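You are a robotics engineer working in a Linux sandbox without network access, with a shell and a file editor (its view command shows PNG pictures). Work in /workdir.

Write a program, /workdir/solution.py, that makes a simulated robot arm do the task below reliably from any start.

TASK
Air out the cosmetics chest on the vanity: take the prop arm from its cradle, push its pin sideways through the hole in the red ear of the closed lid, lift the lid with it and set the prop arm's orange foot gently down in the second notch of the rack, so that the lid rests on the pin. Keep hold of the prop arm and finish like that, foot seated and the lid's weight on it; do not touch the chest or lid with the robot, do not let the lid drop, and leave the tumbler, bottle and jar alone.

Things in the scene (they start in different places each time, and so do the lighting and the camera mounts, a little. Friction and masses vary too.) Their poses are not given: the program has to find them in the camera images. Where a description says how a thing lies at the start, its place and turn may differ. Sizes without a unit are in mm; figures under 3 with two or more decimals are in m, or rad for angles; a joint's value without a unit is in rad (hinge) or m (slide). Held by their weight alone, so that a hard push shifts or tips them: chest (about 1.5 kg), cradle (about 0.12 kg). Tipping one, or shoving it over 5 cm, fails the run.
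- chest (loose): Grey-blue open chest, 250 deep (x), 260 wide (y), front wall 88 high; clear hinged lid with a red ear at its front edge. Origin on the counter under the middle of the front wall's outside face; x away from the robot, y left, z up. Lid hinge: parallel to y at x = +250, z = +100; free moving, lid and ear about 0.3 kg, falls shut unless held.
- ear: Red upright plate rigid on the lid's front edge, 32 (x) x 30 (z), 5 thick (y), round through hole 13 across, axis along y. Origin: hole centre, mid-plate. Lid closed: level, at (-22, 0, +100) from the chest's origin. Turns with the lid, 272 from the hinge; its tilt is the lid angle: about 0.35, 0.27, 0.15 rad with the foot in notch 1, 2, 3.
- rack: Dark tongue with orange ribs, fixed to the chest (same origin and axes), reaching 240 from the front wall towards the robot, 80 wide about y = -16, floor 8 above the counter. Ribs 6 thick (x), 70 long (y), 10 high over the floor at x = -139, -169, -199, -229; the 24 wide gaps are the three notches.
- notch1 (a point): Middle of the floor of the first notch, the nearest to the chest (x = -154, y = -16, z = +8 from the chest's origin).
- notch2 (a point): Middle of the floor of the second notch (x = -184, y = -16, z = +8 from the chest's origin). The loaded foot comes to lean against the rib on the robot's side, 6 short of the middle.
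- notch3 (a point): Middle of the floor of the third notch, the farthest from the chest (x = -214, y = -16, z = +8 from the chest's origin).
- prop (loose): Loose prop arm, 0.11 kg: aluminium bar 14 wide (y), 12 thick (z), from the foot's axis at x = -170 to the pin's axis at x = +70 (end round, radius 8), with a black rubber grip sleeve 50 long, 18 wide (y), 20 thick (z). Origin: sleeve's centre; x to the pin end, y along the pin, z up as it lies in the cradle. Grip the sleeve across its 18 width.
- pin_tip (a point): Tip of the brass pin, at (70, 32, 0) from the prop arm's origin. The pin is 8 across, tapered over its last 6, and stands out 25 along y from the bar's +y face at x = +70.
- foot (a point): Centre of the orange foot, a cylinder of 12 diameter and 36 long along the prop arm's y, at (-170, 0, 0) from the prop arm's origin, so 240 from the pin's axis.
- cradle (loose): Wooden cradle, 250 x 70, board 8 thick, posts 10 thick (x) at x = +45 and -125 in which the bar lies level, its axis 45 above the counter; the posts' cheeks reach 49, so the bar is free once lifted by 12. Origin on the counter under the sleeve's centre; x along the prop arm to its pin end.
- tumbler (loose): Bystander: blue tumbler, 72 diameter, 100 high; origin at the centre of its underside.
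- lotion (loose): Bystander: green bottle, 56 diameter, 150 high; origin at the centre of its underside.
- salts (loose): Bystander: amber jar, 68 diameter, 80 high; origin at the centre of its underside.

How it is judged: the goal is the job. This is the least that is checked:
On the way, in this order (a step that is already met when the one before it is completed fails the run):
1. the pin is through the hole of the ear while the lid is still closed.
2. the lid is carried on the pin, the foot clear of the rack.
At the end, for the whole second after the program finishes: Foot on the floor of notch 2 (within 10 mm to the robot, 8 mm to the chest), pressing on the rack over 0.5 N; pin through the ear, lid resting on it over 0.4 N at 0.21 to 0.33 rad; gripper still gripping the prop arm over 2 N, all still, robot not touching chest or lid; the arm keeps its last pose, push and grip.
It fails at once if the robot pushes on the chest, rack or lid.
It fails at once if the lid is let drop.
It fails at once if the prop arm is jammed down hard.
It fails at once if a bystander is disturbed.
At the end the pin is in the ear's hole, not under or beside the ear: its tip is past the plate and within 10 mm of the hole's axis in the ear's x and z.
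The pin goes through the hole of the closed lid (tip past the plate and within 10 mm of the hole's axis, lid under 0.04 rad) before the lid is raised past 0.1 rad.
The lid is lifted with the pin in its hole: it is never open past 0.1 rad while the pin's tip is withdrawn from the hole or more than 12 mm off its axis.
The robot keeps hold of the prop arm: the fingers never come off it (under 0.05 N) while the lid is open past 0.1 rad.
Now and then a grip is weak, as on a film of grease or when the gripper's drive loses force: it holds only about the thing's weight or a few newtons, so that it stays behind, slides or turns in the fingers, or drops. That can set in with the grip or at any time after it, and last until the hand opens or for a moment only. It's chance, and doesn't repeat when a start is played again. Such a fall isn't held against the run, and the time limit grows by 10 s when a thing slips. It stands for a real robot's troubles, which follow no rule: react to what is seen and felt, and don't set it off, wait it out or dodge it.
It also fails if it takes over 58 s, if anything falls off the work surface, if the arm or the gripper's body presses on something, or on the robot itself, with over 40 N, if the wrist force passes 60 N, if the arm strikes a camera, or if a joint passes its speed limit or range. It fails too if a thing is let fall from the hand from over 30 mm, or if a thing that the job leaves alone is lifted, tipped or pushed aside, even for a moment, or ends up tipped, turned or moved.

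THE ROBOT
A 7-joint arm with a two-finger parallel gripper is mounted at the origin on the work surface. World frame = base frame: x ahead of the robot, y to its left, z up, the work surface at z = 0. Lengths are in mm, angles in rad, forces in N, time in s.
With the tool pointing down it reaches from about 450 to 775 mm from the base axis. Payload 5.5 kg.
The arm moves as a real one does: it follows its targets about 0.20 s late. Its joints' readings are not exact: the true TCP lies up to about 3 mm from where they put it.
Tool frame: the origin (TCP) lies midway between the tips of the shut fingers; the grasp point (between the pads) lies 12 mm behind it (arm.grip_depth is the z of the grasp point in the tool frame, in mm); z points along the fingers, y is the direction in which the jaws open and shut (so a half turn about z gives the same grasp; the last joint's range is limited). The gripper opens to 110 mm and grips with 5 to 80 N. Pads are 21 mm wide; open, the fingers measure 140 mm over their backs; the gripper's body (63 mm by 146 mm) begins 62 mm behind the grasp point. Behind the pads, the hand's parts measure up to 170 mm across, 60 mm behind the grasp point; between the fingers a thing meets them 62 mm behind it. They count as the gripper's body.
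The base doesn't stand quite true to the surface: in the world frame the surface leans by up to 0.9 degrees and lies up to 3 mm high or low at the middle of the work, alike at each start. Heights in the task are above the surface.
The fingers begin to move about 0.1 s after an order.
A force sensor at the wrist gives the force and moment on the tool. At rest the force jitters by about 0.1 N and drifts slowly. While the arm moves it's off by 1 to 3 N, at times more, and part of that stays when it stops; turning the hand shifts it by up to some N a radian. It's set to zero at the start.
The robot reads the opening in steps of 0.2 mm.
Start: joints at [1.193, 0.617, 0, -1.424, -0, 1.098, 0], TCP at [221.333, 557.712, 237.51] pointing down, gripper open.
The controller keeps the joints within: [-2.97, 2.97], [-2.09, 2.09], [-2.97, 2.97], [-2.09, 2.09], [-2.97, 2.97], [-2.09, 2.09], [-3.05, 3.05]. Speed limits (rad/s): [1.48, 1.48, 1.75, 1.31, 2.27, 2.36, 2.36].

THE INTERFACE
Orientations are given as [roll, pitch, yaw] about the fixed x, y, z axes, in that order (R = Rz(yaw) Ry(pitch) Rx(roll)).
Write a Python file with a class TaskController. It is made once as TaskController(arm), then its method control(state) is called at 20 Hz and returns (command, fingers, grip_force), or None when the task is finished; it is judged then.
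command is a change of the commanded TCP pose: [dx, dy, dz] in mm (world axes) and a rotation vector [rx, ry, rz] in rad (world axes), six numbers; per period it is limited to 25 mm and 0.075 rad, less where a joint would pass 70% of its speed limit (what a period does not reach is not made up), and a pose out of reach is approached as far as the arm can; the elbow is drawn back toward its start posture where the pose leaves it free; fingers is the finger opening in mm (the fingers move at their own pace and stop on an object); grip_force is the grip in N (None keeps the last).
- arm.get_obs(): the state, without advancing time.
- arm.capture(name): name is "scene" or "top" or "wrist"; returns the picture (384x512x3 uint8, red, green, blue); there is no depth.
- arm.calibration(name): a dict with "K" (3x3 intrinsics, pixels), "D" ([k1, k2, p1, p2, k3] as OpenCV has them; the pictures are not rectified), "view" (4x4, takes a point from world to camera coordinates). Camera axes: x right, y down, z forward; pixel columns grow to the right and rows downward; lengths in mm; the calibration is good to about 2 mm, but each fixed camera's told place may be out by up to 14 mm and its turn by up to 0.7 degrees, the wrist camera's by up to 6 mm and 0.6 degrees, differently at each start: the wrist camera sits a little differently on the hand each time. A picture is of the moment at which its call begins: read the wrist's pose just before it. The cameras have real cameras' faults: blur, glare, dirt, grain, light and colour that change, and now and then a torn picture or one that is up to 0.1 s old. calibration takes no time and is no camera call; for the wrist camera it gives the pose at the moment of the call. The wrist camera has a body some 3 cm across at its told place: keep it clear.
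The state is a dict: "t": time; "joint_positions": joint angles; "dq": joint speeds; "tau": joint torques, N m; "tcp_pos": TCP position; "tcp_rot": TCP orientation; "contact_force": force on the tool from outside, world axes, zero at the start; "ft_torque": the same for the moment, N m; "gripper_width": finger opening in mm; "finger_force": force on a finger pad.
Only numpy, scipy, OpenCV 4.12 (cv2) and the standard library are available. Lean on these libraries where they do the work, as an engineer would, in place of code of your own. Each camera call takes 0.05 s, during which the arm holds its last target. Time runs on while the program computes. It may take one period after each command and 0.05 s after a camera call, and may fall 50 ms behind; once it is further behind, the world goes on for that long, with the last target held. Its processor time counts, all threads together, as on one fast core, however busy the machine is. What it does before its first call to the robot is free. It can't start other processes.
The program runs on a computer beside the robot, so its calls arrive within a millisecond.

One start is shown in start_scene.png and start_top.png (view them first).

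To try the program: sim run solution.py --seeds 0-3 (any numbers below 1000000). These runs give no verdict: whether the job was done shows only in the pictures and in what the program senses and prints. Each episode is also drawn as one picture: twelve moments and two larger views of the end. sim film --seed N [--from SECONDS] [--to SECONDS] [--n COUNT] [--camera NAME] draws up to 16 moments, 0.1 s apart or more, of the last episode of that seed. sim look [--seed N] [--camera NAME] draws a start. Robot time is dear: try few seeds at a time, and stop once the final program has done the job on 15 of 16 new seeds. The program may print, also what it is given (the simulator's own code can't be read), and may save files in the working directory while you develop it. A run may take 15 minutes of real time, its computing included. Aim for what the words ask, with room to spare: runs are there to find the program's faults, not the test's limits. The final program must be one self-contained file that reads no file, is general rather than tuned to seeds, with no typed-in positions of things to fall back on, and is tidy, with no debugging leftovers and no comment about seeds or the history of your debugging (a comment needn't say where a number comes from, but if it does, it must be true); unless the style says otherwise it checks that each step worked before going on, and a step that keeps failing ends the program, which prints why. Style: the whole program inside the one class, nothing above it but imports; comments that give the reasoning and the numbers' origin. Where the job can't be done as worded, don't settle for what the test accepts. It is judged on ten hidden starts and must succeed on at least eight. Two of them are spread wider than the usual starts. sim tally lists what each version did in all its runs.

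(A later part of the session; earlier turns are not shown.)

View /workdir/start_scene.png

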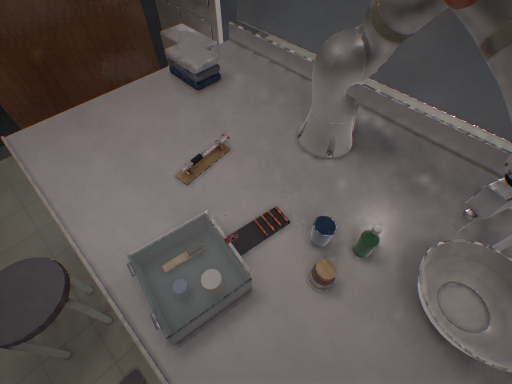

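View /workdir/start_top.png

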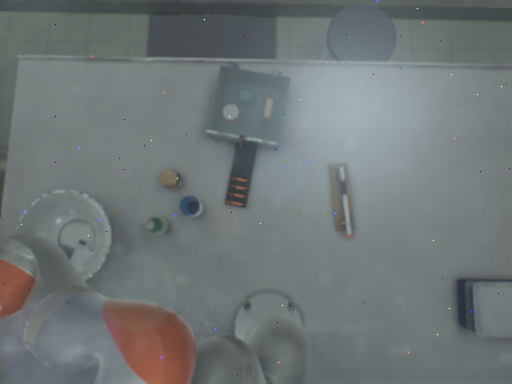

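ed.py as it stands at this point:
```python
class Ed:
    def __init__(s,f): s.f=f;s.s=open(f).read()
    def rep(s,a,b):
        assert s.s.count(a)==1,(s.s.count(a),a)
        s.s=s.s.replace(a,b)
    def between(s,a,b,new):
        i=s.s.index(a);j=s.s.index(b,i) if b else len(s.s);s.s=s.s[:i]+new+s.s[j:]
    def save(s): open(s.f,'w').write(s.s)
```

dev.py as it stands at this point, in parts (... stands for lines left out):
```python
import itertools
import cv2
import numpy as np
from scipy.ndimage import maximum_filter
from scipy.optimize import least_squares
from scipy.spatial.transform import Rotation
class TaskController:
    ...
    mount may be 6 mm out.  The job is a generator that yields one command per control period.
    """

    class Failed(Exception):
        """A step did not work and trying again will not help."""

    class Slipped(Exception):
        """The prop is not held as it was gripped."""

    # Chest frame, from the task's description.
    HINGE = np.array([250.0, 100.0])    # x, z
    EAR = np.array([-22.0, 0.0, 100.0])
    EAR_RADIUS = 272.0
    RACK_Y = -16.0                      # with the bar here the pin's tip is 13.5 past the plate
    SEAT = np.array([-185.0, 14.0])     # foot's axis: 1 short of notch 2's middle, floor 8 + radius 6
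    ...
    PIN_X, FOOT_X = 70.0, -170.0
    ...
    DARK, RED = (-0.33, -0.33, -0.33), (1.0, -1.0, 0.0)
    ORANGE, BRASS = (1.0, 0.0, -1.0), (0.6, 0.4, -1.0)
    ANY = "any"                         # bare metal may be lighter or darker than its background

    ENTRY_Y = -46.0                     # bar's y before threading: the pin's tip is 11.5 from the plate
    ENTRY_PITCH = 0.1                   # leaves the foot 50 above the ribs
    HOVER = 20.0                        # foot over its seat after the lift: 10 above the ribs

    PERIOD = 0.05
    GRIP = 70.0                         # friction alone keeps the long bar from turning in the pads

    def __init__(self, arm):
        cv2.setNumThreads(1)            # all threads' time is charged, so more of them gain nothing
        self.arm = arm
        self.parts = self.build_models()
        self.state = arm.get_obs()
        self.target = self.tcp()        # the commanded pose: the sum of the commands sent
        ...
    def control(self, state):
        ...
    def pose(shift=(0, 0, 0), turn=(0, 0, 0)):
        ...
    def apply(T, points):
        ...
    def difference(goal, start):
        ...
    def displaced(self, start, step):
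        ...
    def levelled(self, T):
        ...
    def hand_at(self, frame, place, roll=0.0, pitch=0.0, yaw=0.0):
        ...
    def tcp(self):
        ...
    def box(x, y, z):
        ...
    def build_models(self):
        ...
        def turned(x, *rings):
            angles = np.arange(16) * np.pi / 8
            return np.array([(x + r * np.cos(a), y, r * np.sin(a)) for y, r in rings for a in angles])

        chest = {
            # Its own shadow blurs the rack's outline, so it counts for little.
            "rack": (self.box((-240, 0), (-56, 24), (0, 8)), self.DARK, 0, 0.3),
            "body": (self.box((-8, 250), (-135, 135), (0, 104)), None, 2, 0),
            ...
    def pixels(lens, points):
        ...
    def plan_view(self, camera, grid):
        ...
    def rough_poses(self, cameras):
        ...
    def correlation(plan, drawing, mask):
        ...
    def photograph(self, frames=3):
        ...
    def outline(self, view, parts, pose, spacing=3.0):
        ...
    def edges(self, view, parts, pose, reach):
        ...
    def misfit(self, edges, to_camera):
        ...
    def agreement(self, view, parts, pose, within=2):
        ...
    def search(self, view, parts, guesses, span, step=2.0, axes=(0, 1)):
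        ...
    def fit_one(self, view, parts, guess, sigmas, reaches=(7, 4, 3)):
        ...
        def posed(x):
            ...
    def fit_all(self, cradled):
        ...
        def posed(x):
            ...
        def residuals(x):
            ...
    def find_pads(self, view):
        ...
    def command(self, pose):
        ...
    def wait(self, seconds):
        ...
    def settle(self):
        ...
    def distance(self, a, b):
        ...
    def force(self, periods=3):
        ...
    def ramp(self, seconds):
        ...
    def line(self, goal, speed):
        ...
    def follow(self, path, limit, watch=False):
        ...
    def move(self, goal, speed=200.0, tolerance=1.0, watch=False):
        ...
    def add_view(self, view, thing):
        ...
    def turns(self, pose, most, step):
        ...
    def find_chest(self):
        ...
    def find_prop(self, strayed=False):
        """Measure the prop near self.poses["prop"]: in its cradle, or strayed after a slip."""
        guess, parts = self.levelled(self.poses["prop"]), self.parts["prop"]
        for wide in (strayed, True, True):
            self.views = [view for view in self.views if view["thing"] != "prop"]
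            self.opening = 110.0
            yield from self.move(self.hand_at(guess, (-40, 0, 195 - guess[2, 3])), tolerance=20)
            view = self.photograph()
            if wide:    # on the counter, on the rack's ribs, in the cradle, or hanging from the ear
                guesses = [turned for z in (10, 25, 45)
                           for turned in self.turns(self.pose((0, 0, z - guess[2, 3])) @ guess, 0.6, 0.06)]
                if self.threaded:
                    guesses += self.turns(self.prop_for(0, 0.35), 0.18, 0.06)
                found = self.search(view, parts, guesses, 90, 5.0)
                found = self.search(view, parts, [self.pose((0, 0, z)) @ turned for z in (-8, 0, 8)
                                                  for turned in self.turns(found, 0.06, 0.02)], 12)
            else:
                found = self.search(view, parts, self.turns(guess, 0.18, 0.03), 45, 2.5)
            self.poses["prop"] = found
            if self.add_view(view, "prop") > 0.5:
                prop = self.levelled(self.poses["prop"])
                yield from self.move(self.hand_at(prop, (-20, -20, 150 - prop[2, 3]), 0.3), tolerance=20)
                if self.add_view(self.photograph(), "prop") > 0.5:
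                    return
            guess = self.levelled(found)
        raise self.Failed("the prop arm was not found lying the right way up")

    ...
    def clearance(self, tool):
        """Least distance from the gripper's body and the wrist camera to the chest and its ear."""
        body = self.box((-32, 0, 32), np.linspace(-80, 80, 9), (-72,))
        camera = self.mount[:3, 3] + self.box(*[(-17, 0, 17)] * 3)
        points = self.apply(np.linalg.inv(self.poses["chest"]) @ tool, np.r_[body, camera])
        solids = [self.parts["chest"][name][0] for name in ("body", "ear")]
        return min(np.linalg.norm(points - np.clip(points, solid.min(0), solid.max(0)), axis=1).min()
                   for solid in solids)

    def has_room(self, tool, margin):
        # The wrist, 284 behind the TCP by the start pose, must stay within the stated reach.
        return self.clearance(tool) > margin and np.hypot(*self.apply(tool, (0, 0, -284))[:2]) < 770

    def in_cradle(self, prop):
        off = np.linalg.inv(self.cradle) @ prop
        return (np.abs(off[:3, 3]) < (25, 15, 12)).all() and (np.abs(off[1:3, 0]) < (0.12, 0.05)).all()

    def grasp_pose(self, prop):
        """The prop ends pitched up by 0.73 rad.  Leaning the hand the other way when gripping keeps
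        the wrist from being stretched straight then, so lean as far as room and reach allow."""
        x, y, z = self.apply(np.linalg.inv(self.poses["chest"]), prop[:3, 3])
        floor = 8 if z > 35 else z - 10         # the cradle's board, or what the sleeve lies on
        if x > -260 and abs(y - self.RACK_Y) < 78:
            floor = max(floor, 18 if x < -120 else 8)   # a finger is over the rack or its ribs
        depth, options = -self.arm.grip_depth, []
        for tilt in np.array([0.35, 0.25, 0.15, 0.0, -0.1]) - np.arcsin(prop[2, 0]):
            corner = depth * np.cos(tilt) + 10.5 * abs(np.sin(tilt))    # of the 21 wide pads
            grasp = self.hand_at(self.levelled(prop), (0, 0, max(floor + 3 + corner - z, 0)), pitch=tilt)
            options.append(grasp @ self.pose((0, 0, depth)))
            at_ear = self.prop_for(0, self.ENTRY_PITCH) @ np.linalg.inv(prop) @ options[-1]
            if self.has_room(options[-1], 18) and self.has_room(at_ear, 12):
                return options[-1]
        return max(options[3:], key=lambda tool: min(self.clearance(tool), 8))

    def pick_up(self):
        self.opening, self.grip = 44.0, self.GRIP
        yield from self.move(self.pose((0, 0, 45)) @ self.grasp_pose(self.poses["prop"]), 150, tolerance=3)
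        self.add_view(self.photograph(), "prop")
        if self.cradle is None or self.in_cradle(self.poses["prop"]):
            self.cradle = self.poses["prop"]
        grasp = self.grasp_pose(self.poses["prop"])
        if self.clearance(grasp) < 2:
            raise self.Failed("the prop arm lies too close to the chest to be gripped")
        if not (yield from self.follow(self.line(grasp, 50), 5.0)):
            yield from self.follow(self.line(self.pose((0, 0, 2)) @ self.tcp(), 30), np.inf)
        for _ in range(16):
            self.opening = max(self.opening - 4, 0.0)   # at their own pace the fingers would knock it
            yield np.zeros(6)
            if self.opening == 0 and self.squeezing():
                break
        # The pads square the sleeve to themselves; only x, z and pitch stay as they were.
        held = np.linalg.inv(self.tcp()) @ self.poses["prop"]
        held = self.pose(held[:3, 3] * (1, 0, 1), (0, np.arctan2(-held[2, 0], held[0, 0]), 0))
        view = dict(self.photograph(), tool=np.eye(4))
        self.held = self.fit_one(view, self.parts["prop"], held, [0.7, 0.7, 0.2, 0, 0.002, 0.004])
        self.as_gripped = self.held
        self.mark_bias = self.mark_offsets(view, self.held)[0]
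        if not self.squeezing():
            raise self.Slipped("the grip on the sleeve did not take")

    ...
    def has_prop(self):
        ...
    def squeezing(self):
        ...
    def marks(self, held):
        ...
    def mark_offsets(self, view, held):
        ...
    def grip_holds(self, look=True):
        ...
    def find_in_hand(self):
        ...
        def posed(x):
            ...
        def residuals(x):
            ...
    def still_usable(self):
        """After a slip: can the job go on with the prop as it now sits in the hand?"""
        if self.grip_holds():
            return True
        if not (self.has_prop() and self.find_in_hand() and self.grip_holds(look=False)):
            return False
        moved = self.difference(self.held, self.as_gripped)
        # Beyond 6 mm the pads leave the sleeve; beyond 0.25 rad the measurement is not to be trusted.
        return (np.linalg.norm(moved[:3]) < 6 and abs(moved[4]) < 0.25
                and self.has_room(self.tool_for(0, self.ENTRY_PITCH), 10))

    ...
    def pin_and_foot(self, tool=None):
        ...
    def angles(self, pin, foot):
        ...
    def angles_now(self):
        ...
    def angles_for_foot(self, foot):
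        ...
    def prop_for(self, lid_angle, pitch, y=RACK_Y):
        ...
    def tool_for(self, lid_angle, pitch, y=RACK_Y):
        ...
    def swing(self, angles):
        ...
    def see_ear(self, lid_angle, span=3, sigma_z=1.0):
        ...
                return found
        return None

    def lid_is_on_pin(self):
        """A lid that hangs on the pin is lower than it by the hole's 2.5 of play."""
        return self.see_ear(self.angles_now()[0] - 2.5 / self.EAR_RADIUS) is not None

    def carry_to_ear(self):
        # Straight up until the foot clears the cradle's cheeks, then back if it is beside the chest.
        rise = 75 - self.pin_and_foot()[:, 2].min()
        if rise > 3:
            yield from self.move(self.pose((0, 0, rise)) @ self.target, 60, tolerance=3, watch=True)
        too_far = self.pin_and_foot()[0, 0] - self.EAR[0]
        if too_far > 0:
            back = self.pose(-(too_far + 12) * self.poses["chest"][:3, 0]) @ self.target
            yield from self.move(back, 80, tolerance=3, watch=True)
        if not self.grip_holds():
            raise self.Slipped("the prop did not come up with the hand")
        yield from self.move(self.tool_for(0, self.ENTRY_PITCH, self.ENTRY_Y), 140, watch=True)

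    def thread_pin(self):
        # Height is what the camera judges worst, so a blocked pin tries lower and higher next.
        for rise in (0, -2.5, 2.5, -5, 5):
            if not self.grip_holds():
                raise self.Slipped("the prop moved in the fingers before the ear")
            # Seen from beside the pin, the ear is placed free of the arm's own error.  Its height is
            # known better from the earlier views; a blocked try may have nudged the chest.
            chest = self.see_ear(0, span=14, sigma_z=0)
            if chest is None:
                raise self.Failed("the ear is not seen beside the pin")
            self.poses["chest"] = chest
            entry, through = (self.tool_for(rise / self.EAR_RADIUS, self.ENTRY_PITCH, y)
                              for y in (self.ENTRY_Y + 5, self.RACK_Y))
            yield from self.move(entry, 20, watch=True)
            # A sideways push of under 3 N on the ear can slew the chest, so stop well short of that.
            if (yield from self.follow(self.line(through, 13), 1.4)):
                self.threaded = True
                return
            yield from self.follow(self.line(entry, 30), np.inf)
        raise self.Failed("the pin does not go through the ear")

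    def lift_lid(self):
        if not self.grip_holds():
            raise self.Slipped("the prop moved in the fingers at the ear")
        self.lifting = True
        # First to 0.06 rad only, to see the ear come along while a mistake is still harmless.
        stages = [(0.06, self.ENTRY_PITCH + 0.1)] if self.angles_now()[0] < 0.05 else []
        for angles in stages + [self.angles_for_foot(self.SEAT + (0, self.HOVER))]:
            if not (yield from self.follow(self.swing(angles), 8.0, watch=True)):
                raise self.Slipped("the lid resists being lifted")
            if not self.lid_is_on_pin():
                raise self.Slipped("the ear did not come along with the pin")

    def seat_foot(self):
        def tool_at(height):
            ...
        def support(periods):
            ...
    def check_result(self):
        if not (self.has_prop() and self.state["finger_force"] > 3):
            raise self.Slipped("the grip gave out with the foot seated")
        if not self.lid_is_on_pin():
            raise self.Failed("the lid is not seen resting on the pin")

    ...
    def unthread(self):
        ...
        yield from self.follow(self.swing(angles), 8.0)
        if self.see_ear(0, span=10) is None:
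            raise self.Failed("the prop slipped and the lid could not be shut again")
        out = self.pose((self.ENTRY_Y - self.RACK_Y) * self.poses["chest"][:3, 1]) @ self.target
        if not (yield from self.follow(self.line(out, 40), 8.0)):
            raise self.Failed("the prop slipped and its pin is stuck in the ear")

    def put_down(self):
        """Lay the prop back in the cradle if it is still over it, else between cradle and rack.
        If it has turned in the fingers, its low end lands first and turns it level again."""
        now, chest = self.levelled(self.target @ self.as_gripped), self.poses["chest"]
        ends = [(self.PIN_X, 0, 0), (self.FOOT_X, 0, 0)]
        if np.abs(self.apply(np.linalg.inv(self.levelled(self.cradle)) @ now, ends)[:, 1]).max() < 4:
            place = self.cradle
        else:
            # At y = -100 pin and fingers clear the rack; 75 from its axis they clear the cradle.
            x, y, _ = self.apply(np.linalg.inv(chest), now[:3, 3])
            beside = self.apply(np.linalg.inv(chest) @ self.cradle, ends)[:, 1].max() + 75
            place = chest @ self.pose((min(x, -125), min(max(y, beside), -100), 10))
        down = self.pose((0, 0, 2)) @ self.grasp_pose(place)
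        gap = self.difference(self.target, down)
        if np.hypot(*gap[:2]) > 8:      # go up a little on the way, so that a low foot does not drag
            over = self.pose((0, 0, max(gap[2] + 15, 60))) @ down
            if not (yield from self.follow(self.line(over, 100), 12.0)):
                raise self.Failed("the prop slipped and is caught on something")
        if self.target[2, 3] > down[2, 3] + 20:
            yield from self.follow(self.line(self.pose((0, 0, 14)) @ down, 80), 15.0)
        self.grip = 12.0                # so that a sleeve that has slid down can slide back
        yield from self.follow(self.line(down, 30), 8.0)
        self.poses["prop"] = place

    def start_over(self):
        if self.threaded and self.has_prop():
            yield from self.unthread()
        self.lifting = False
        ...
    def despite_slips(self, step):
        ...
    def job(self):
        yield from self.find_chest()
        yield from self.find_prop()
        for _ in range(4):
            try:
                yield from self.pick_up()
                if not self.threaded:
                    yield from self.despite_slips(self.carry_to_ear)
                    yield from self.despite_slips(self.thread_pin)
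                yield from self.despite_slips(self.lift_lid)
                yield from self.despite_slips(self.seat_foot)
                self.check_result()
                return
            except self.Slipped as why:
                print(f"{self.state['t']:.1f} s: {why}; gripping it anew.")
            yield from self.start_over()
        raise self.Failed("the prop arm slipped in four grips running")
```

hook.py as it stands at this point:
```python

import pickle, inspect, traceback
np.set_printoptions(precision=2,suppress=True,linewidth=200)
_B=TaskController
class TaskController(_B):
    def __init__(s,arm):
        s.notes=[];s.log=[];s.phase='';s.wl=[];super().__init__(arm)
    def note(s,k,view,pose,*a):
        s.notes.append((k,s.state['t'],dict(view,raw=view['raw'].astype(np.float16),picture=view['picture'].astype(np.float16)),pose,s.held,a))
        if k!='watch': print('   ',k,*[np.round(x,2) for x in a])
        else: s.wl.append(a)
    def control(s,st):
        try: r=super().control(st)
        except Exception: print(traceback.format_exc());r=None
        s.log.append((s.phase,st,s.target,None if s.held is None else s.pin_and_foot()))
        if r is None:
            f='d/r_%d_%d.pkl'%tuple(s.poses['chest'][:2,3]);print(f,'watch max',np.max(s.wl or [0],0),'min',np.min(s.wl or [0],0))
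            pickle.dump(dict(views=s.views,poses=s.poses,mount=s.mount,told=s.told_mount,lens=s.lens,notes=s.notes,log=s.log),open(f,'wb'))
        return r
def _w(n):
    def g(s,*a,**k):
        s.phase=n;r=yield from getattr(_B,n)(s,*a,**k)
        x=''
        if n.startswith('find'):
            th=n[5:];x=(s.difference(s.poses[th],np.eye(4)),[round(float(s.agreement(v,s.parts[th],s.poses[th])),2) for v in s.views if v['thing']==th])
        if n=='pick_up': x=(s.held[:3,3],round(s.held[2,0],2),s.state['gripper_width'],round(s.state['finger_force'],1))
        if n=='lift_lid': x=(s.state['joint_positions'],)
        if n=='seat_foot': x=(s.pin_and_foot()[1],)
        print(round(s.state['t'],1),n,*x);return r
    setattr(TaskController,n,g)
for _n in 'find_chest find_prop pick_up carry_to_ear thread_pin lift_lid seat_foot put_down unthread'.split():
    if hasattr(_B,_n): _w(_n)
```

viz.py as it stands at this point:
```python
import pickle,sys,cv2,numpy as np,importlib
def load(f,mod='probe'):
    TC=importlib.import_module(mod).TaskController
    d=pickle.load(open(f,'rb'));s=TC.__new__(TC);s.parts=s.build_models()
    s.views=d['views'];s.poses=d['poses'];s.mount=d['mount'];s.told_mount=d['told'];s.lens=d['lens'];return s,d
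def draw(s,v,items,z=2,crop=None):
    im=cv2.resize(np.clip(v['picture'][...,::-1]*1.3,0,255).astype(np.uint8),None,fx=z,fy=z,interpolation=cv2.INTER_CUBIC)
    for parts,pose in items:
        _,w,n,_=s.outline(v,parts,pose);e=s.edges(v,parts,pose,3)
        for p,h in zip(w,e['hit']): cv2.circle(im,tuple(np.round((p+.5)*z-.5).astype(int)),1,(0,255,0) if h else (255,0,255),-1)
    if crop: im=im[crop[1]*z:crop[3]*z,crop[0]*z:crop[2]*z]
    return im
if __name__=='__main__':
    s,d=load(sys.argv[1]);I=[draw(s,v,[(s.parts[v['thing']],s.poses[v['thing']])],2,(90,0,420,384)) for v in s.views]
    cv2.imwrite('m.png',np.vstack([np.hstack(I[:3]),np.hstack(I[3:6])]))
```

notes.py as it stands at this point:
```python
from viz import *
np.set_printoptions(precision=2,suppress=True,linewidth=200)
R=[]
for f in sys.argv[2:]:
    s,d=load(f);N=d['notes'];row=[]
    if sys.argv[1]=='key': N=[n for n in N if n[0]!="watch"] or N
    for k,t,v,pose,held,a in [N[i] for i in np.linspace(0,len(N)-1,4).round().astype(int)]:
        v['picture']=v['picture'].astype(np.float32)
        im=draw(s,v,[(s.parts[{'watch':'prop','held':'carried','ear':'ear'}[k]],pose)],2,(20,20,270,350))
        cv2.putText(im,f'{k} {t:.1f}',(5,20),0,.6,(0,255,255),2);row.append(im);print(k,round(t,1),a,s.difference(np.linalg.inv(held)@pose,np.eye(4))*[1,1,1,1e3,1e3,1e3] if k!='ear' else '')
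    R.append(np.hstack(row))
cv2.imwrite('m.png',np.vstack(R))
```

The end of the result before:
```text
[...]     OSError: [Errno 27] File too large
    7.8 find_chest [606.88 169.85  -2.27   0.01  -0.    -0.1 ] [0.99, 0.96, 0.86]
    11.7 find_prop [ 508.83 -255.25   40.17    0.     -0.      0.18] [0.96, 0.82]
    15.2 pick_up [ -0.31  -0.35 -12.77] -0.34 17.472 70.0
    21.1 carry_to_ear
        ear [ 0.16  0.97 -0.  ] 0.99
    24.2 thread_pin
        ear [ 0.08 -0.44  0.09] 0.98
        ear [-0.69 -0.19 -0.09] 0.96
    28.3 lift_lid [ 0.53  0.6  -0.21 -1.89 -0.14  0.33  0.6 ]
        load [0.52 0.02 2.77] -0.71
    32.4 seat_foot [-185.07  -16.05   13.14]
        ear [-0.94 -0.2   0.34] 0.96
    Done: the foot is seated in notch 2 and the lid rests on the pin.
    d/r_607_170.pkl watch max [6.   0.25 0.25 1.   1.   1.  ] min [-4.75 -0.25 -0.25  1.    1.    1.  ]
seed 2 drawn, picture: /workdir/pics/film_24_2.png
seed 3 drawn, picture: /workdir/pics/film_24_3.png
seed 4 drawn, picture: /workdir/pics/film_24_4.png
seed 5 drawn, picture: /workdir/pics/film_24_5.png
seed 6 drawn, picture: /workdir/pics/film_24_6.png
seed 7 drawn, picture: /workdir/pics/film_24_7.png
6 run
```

```bash
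cd /workdir; python3 - <<'E'
from ed import Ed
e=Ed('dev.py')
e.between("    def has_room","    def in_cradle",'''    def wrist_radius(self, tool):
        return np.hypot(*self.apply(tool, (0, 0, -self.WRIST))[:2])

    def can_finish(self, held):
        """Held like this, is there room at the ear, and can the arm reach both ear and seat?"""
        at_ear, seated = (self.prop_for(*angles) @ np.linalg.inv(held)
                          for angles in ((0, self.ENTRY_PITCH), self.angles_for_foot(self.SEAT)))
        # The stated reach ends at 775; the elbow was seen to meet its stop with the wrist at about 410.
        return self.clearance(at_ear) > 10 and self.wrist_radius(at_ear) < 770 and self.wrist_radius(seated) > 435

''')
e.between("    def grasp_pose","    def pick_up",'''    def grasp_pose(self, prop):
        """The prop ends pitched up by 0.75 rad, which would swing the wrist in too close to the base.
        So the hand leans the other way when it grips.  If the chest is in the way of that, the
        result is just a safe grip, good for laying the prop down where there is more room."""
        x, y, z = self.apply(np.linalg.inv(self.poses["chest"]), prop[:3, 3])
        floor = 8 if z > 35 else z - 10         # the cradle's board, or what the sleeve lies on
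        if x > -260 and abs(y - self.RACK_Y) < 78:
            floor = max(floor, 18 if x < -115 else 8)   # a finger is over the rack or its ribs
        depth = -self.arm.grip_depth

        def grasp(lean, back):
            tilt = lean - np.arcsin(prop[2, 0])
            corner = depth * np.cos(tilt) + 10.5 * abs(np.sin(tilt))    # of the 21 wide pads
            place = (-back, 0, max(floor + 3 + corner - z, 0))
            return self.hand_at(self.levelled(prop), place, pitch=tilt) @ self.pose((0, 0, depth))

        options = [grasp(lean, back) for lean in (0.35, 0.25, 0.45, 0.15, 0.53, 0, -0.15, -0.3, -0.45)
                   for back in (0, 10)]
        safe = [tool for tool in options if self.clearance(tool) > 8 and 420 < self.wrist_radius(tool) < 770]
        if not safe:
            raise self.Failed("the prop arm lies too close to the chest, or out of reach")
        return max(safe, key=lambda tool: self.can_finish(np.linalg.inv(tool) @ prop))

''')
e.rep('''        if self.clearance(grasp) < 2:
            raise self.Failed("the prop arm lies too close to the chest to be gripped")
''','')
e.rep("np.linspace(-80, 80, 9), (-72,))","np.linspace(-75, 75, 11), (-73,))")
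e.rep("(-32, 0, 32)","np.linspace(-32, 32, 5)")
e.rep("(-135, 135), (0, 104)","(-132, 132), (0, 104)")
e.rep('''    PERIOD = 0.05
''','''    PERIOD = 0.05
    WRIST = 284.0                       # TCP to wrist centre, from the start pose and a KUKA iiwa 14's links
''')
e.rep('''        return (np.linalg.norm(moved[:3]) < 6 and abs(moved[4]) < 0.25
                and self.has_room(self.tool_for(0, self.ENTRY_PITCH), 10))''','''        return np.linalg.norm(moved[:3]) < 6 and abs(moved[4]) < 0.25 and self.can_finish(self.held)''')
e.between("    def carry_to_ear","    def thread_pin",'''    def raise_prop(self):
        """Straight up until the foot clears the cradle's cheeks, then back if it is beside the chest."""
        rise = 75 - self.pin_and_foot()[:, 2].min()
        if rise > 3:
            yield from self.move(self.pose((0, 0, rise)) @ self.target, 60, tolerance=3, watch=True)
        too_far = self.pin_and_foot()[0, 0] - self.EAR[0]
        if too_far > 0:
            back = self.pose(-(too_far + 12) * self.poses["chest"][:3, 0]) @ self.target
            yield from self.move(back, 80, tolerance=3, watch=True)
        if not self.grip_holds():
            raise self.Slipped("the prop did not come up with the hand")

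    def carry_to_ear(self):
        if self.pin_and_foot()[1, 2] < 60:      # a slip has let the foot sink towards the cheeks
            yield from self.raise_prop()
        yield from self.move(self.tool_for(0, self.ENTRY_PITCH, self.ENTRY_Y), 140, watch=True)

''')
e.rep('''                raise self.Slipped("the lid resists being lifted")
''','''                raise self.Slipped("the lid resists being lifted")
            if self.distance(self.tool_for(*angles), self.tcp()) > 10:
                raise self.Failed("the arm cannot follow the lid's arc")
''')
e.rep('''        if not self.lid_is_on_pin():
            raise self.Failed("the lid is not seen''','''        # The 12 thick foot has 6 of play either way in the 24 wide notch.
        if np.abs(self.pin_and_foot()[1, ::2] - self.SEAT).max() > 6:
            raise self.Failed("the foot is not where the floor of notch 2 is")
        if not self.lid_is_on_pin():
            raise self.Failed("the lid is not seen''')
e.between("    def put_down","        if self.target[2, 3] > down",'''    def put_down(self):
        """Lay the prop back in the cradle if it is still over it and was well gripped there, else
        between cradle and rack.  If it has turned, its low end lands first and turns it level again."""
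        now, chest = self.levelled(self.target @ self.as_gripped), self.poses["chest"]
        ends = [(self.PIN_X, 0, 0), (self.FOOT_X, 0, 0)]
        sideways = self.apply(np.linalg.inv(self.levelled(self.cradle)) @ now, ends)[:, 1]
        if np.abs(sideways).max() < 4 and self.can_finish(self.as_gripped):
            place = self.cradle
        else:
            # At x = -160 a leaning hand's camera clears the chest.  At y = -100 pin and fingers
            # clear the rack, and 75 from its axis they clear the cradle.
            x, y, _ = self.apply(np.linalg.inv(chest), now[:3, 3])
            beside = self.apply(np.linalg.inv(chest) @ self.cradle, ends)[:, 1].max() + 75
            place = chest @ self.pose((min(x, -160), min(max(y, beside), -100), 10))
        down = self.pose((0, 0, 1)) @ place @ np.linalg.inv(self.as_gripped)
        tips = self.apply(np.linalg.inv(chest) @ down, [(-10.5, 0, 0), (10.5, 0, 0)])
        down[2, 3] += max(4 - tips[:, 2].min(), 0)
        gap = self.difference(self.target, down)
        if np.hypot(*gap[:2]) > 8:      # go up a little on the way, so that a low foot does not drag
            over = self.pose((0, 0, max(gap[2] + 15, 60))) @ down
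            if not (yield from self.follow(self.line(over, 120), 12.0)):
                raise self.Failed("the prop is caught on something")
''')
e.rep('''                    yield from self.despite_slips(self.carry_to_ear)
''','''                    yield from self.despite_slips(self.raise_prop)
                if not self.can_finish(self.held):
                    raise self.Slipped("there was no room for the grip that the job needs")
                if not self.threaded:
                    yield from self.despite_slips(self.carry_to_ear)
''')
e.rep('''            yield from self.move(self.hand_at(guess, (-40, 0, 195 - guess[2, 3])), tolerance=20)
''','''            # Close to the base the hand leans outwards, to keep the elbow off its stop.
            lean = np.clip((510 - np.hypot(*guess[:2, 3])) / 400, 0, 0.4)
            above = (-40 + 150 * lean, 0, 195 - guess[2, 3])
            yield from self.move(self.hand_at(guess, above, pitch=lean), tolerance=20)
''')
e.rep('''                yield from self.move(self.hand_at(prop, (-20, -20, 150 - prop[2, 3]), 0.3), tolerance=20)
''','''                aside = (-20 + 100 * lean, -20, 155 - prop[2, 3])
                yield from self.move(self.hand_at(prop, aside, 0.3, lean), tolerance=20)
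''')
e.s=e.s.replace("Slipped","BadGrip").replace("The prop is not held as it was gripped.","The prop has slipped, or is not held as the job needs it.")
e.save()
e=Ed('hook.py')
e.rep("dict(view,raw=view['raw'].astype(np.float16),picture=view['picture'].astype(np.float16))","_pk(view)")
e.rep("views=s.views","views=[_pk(v) for v in s.views]")
e.rep("_B=TaskController","""_B=TaskController
def _pk(v): return dict({k:x for k,x in v.items() if k not in('picture','edges')},raw=cv2.imencode('.jpg',v['raw'].astype(np.uint8),[1,98,cv2.IMWRITE_JPEG_SAMPLING_FACTOR,cv2.IMWRITE_JPEG_SAMPLING_FACTOR_444])[1])""")
e.rep("f,'watch max'","f,'weak',[(round(l[1]['t'],1),round(l[1]['finger_force'],1)) for l in s.log if 10<l[1]['gripper_width']<20 and l[1]['finger_force']<60 and l[0] not in('pick_up','put_down')][:4],'watch max'")
e.rep("pick_up carry","pick_up raise_prop carry")
e.save()
e=Ed('viz.py')
e.rep("    s.views=d['views']","""    for v in d['views']+[n[2] for n in d['notes']]:
        v['raw']=cv2.imdecode(v['raw'],1).astype(np.float32);v['picture']=.8*v['raw']*np.sqrt(v['raw']/v['raw'].mean())
    s.views=d['views']""")
e.rep("v['picture'][...,::-1]*1.3","v['raw'][...,::-1]*1.3")
e.save()
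e=Ed('notes.py');e.rep("N=d['notes']","N=[n for n in d['notes'] if n[0]!='load']");e.save()
E
rm d/*; cat dev.py hook.py > probe.py; sim run probe.py --seeds 5-6
```

```text
seed 5: ran (32.11 s, 1.51 s of it while the program computed)
  peaks (forces smoothed over 0.04 s; joint_speed as a share of its limit): {'wrist_N': 3.85, 'joint_speed': 0.56}
  printed:
    8.7 find_chest [654.76  -1.17  -2.58   0.    -0.    -0.08] [1.0, 0.91, 0.94]
    11.6 find_prop [ 554.53 -215.74   41.63    0.     -0.     -0.44] [0.91, 0.89]
    15.2 pick_up [ -0.17   0.09 -12.71] -0.34 17.472 70.0
    17.1 raise_prop
    19.1 carry_to_ear
        ear [ 0.08  0.53 -0.  ] 0.79
    22.2 thread_pin
        ear [ 0.17 -0.73  0.18] 0.97
        held [ 1.31  1.7  -0.06] [ 1.53 -0.22  1.45] [1 1 1] 0.65 0.66
    25.9 s: the prop slipped in the fingers; it is still usable, going on.
        held [ 0.83  0.63 -0.03] [ 0.96 -0.19  0.97] [1 1 1] 0.68 0.72
    25.9 s: the prop moved in the fingers at the ear; it is still usable, going on.
        ear [-1.77 -1.24 -1.17] 0.94
    27.6 lift_lid [-0.    0.63 -0.02 -1.78 -0.02  0.43  0.08]
        load [1.03 0.25 2.92] 2.26
    30.7 seat_foot [-185.5   -16.     15.97]
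        ear [-1.59 -0.99 -1.  ] 0.83
    Done: the foot is seated in notch 2 and the lid rests on the pin.
    d/r_655_0.pkl weak [] watch max [1.   0.5  7.25 1.   1.   1.  ] min [-5.    0.   -1.75  1.    1.    0.  ]
seed 6: ran (50.96 s, 3.71 s of it while the program computed)
  peaks (forces smoothed over 0.04 s; joint_speed as a share of its limit): {'wrist_N': 2.35, 'joint_speed': 0.58}
  printed:
    8.4 find_chest [647.52   3.93  -3.25   0.     0.    -0.04] [0.99, 0.9, 0.87]
    11.3 find_prop [ 604.66 -190.98   40.84    0.      0.     -0.26] [0.96, 0.75]
    14.9 pick_up [-9.39 -0.43 -9.52] 0.3 17.472 70.0
    17.4 raise_prop
    17.4 s: there was no room for the grip that the job needs; gripping it anew.
    20.9 put_down
    25.3 find_prop [483.02 -78.31   4.82   0.07  -0.01   0.03] [0.98, 0.94]
    29.1 s: the grip on the sleeve did not take; gripping it anew.
    33.3 find_prop [482.83 -78.46   4.95   0.08  -0.01   0.03] [0.99, 0.94]
    37.1 s: the grip on the sleeve did not take; gripping it anew.
    41.4 find_prop [482.79 -78.39   4.7    0.08  -0.01   0.03] [0.97, 0.94]
    45.2 s: the grip on the sleeve did not take; gripping it anew.
    49.4 find_prop [482.82 -78.37   4.65   0.07  -0.01   0.03] [0.96, 0.96]
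    Giving up: the prop arm slipped in four grips running.
    d/r_647_3.pkl weak [] watch max [ 1.5   0.25 -0.5   1.    1.    1.  ] min [ 0.75 -0.25 -1.    1.    1.    1.  ]
seed 5 drawn, picture: /workdir/pics/film_26_5.png
seed 6 drawn, picture: /workdir/pics/film_26_6.png
2 run
```

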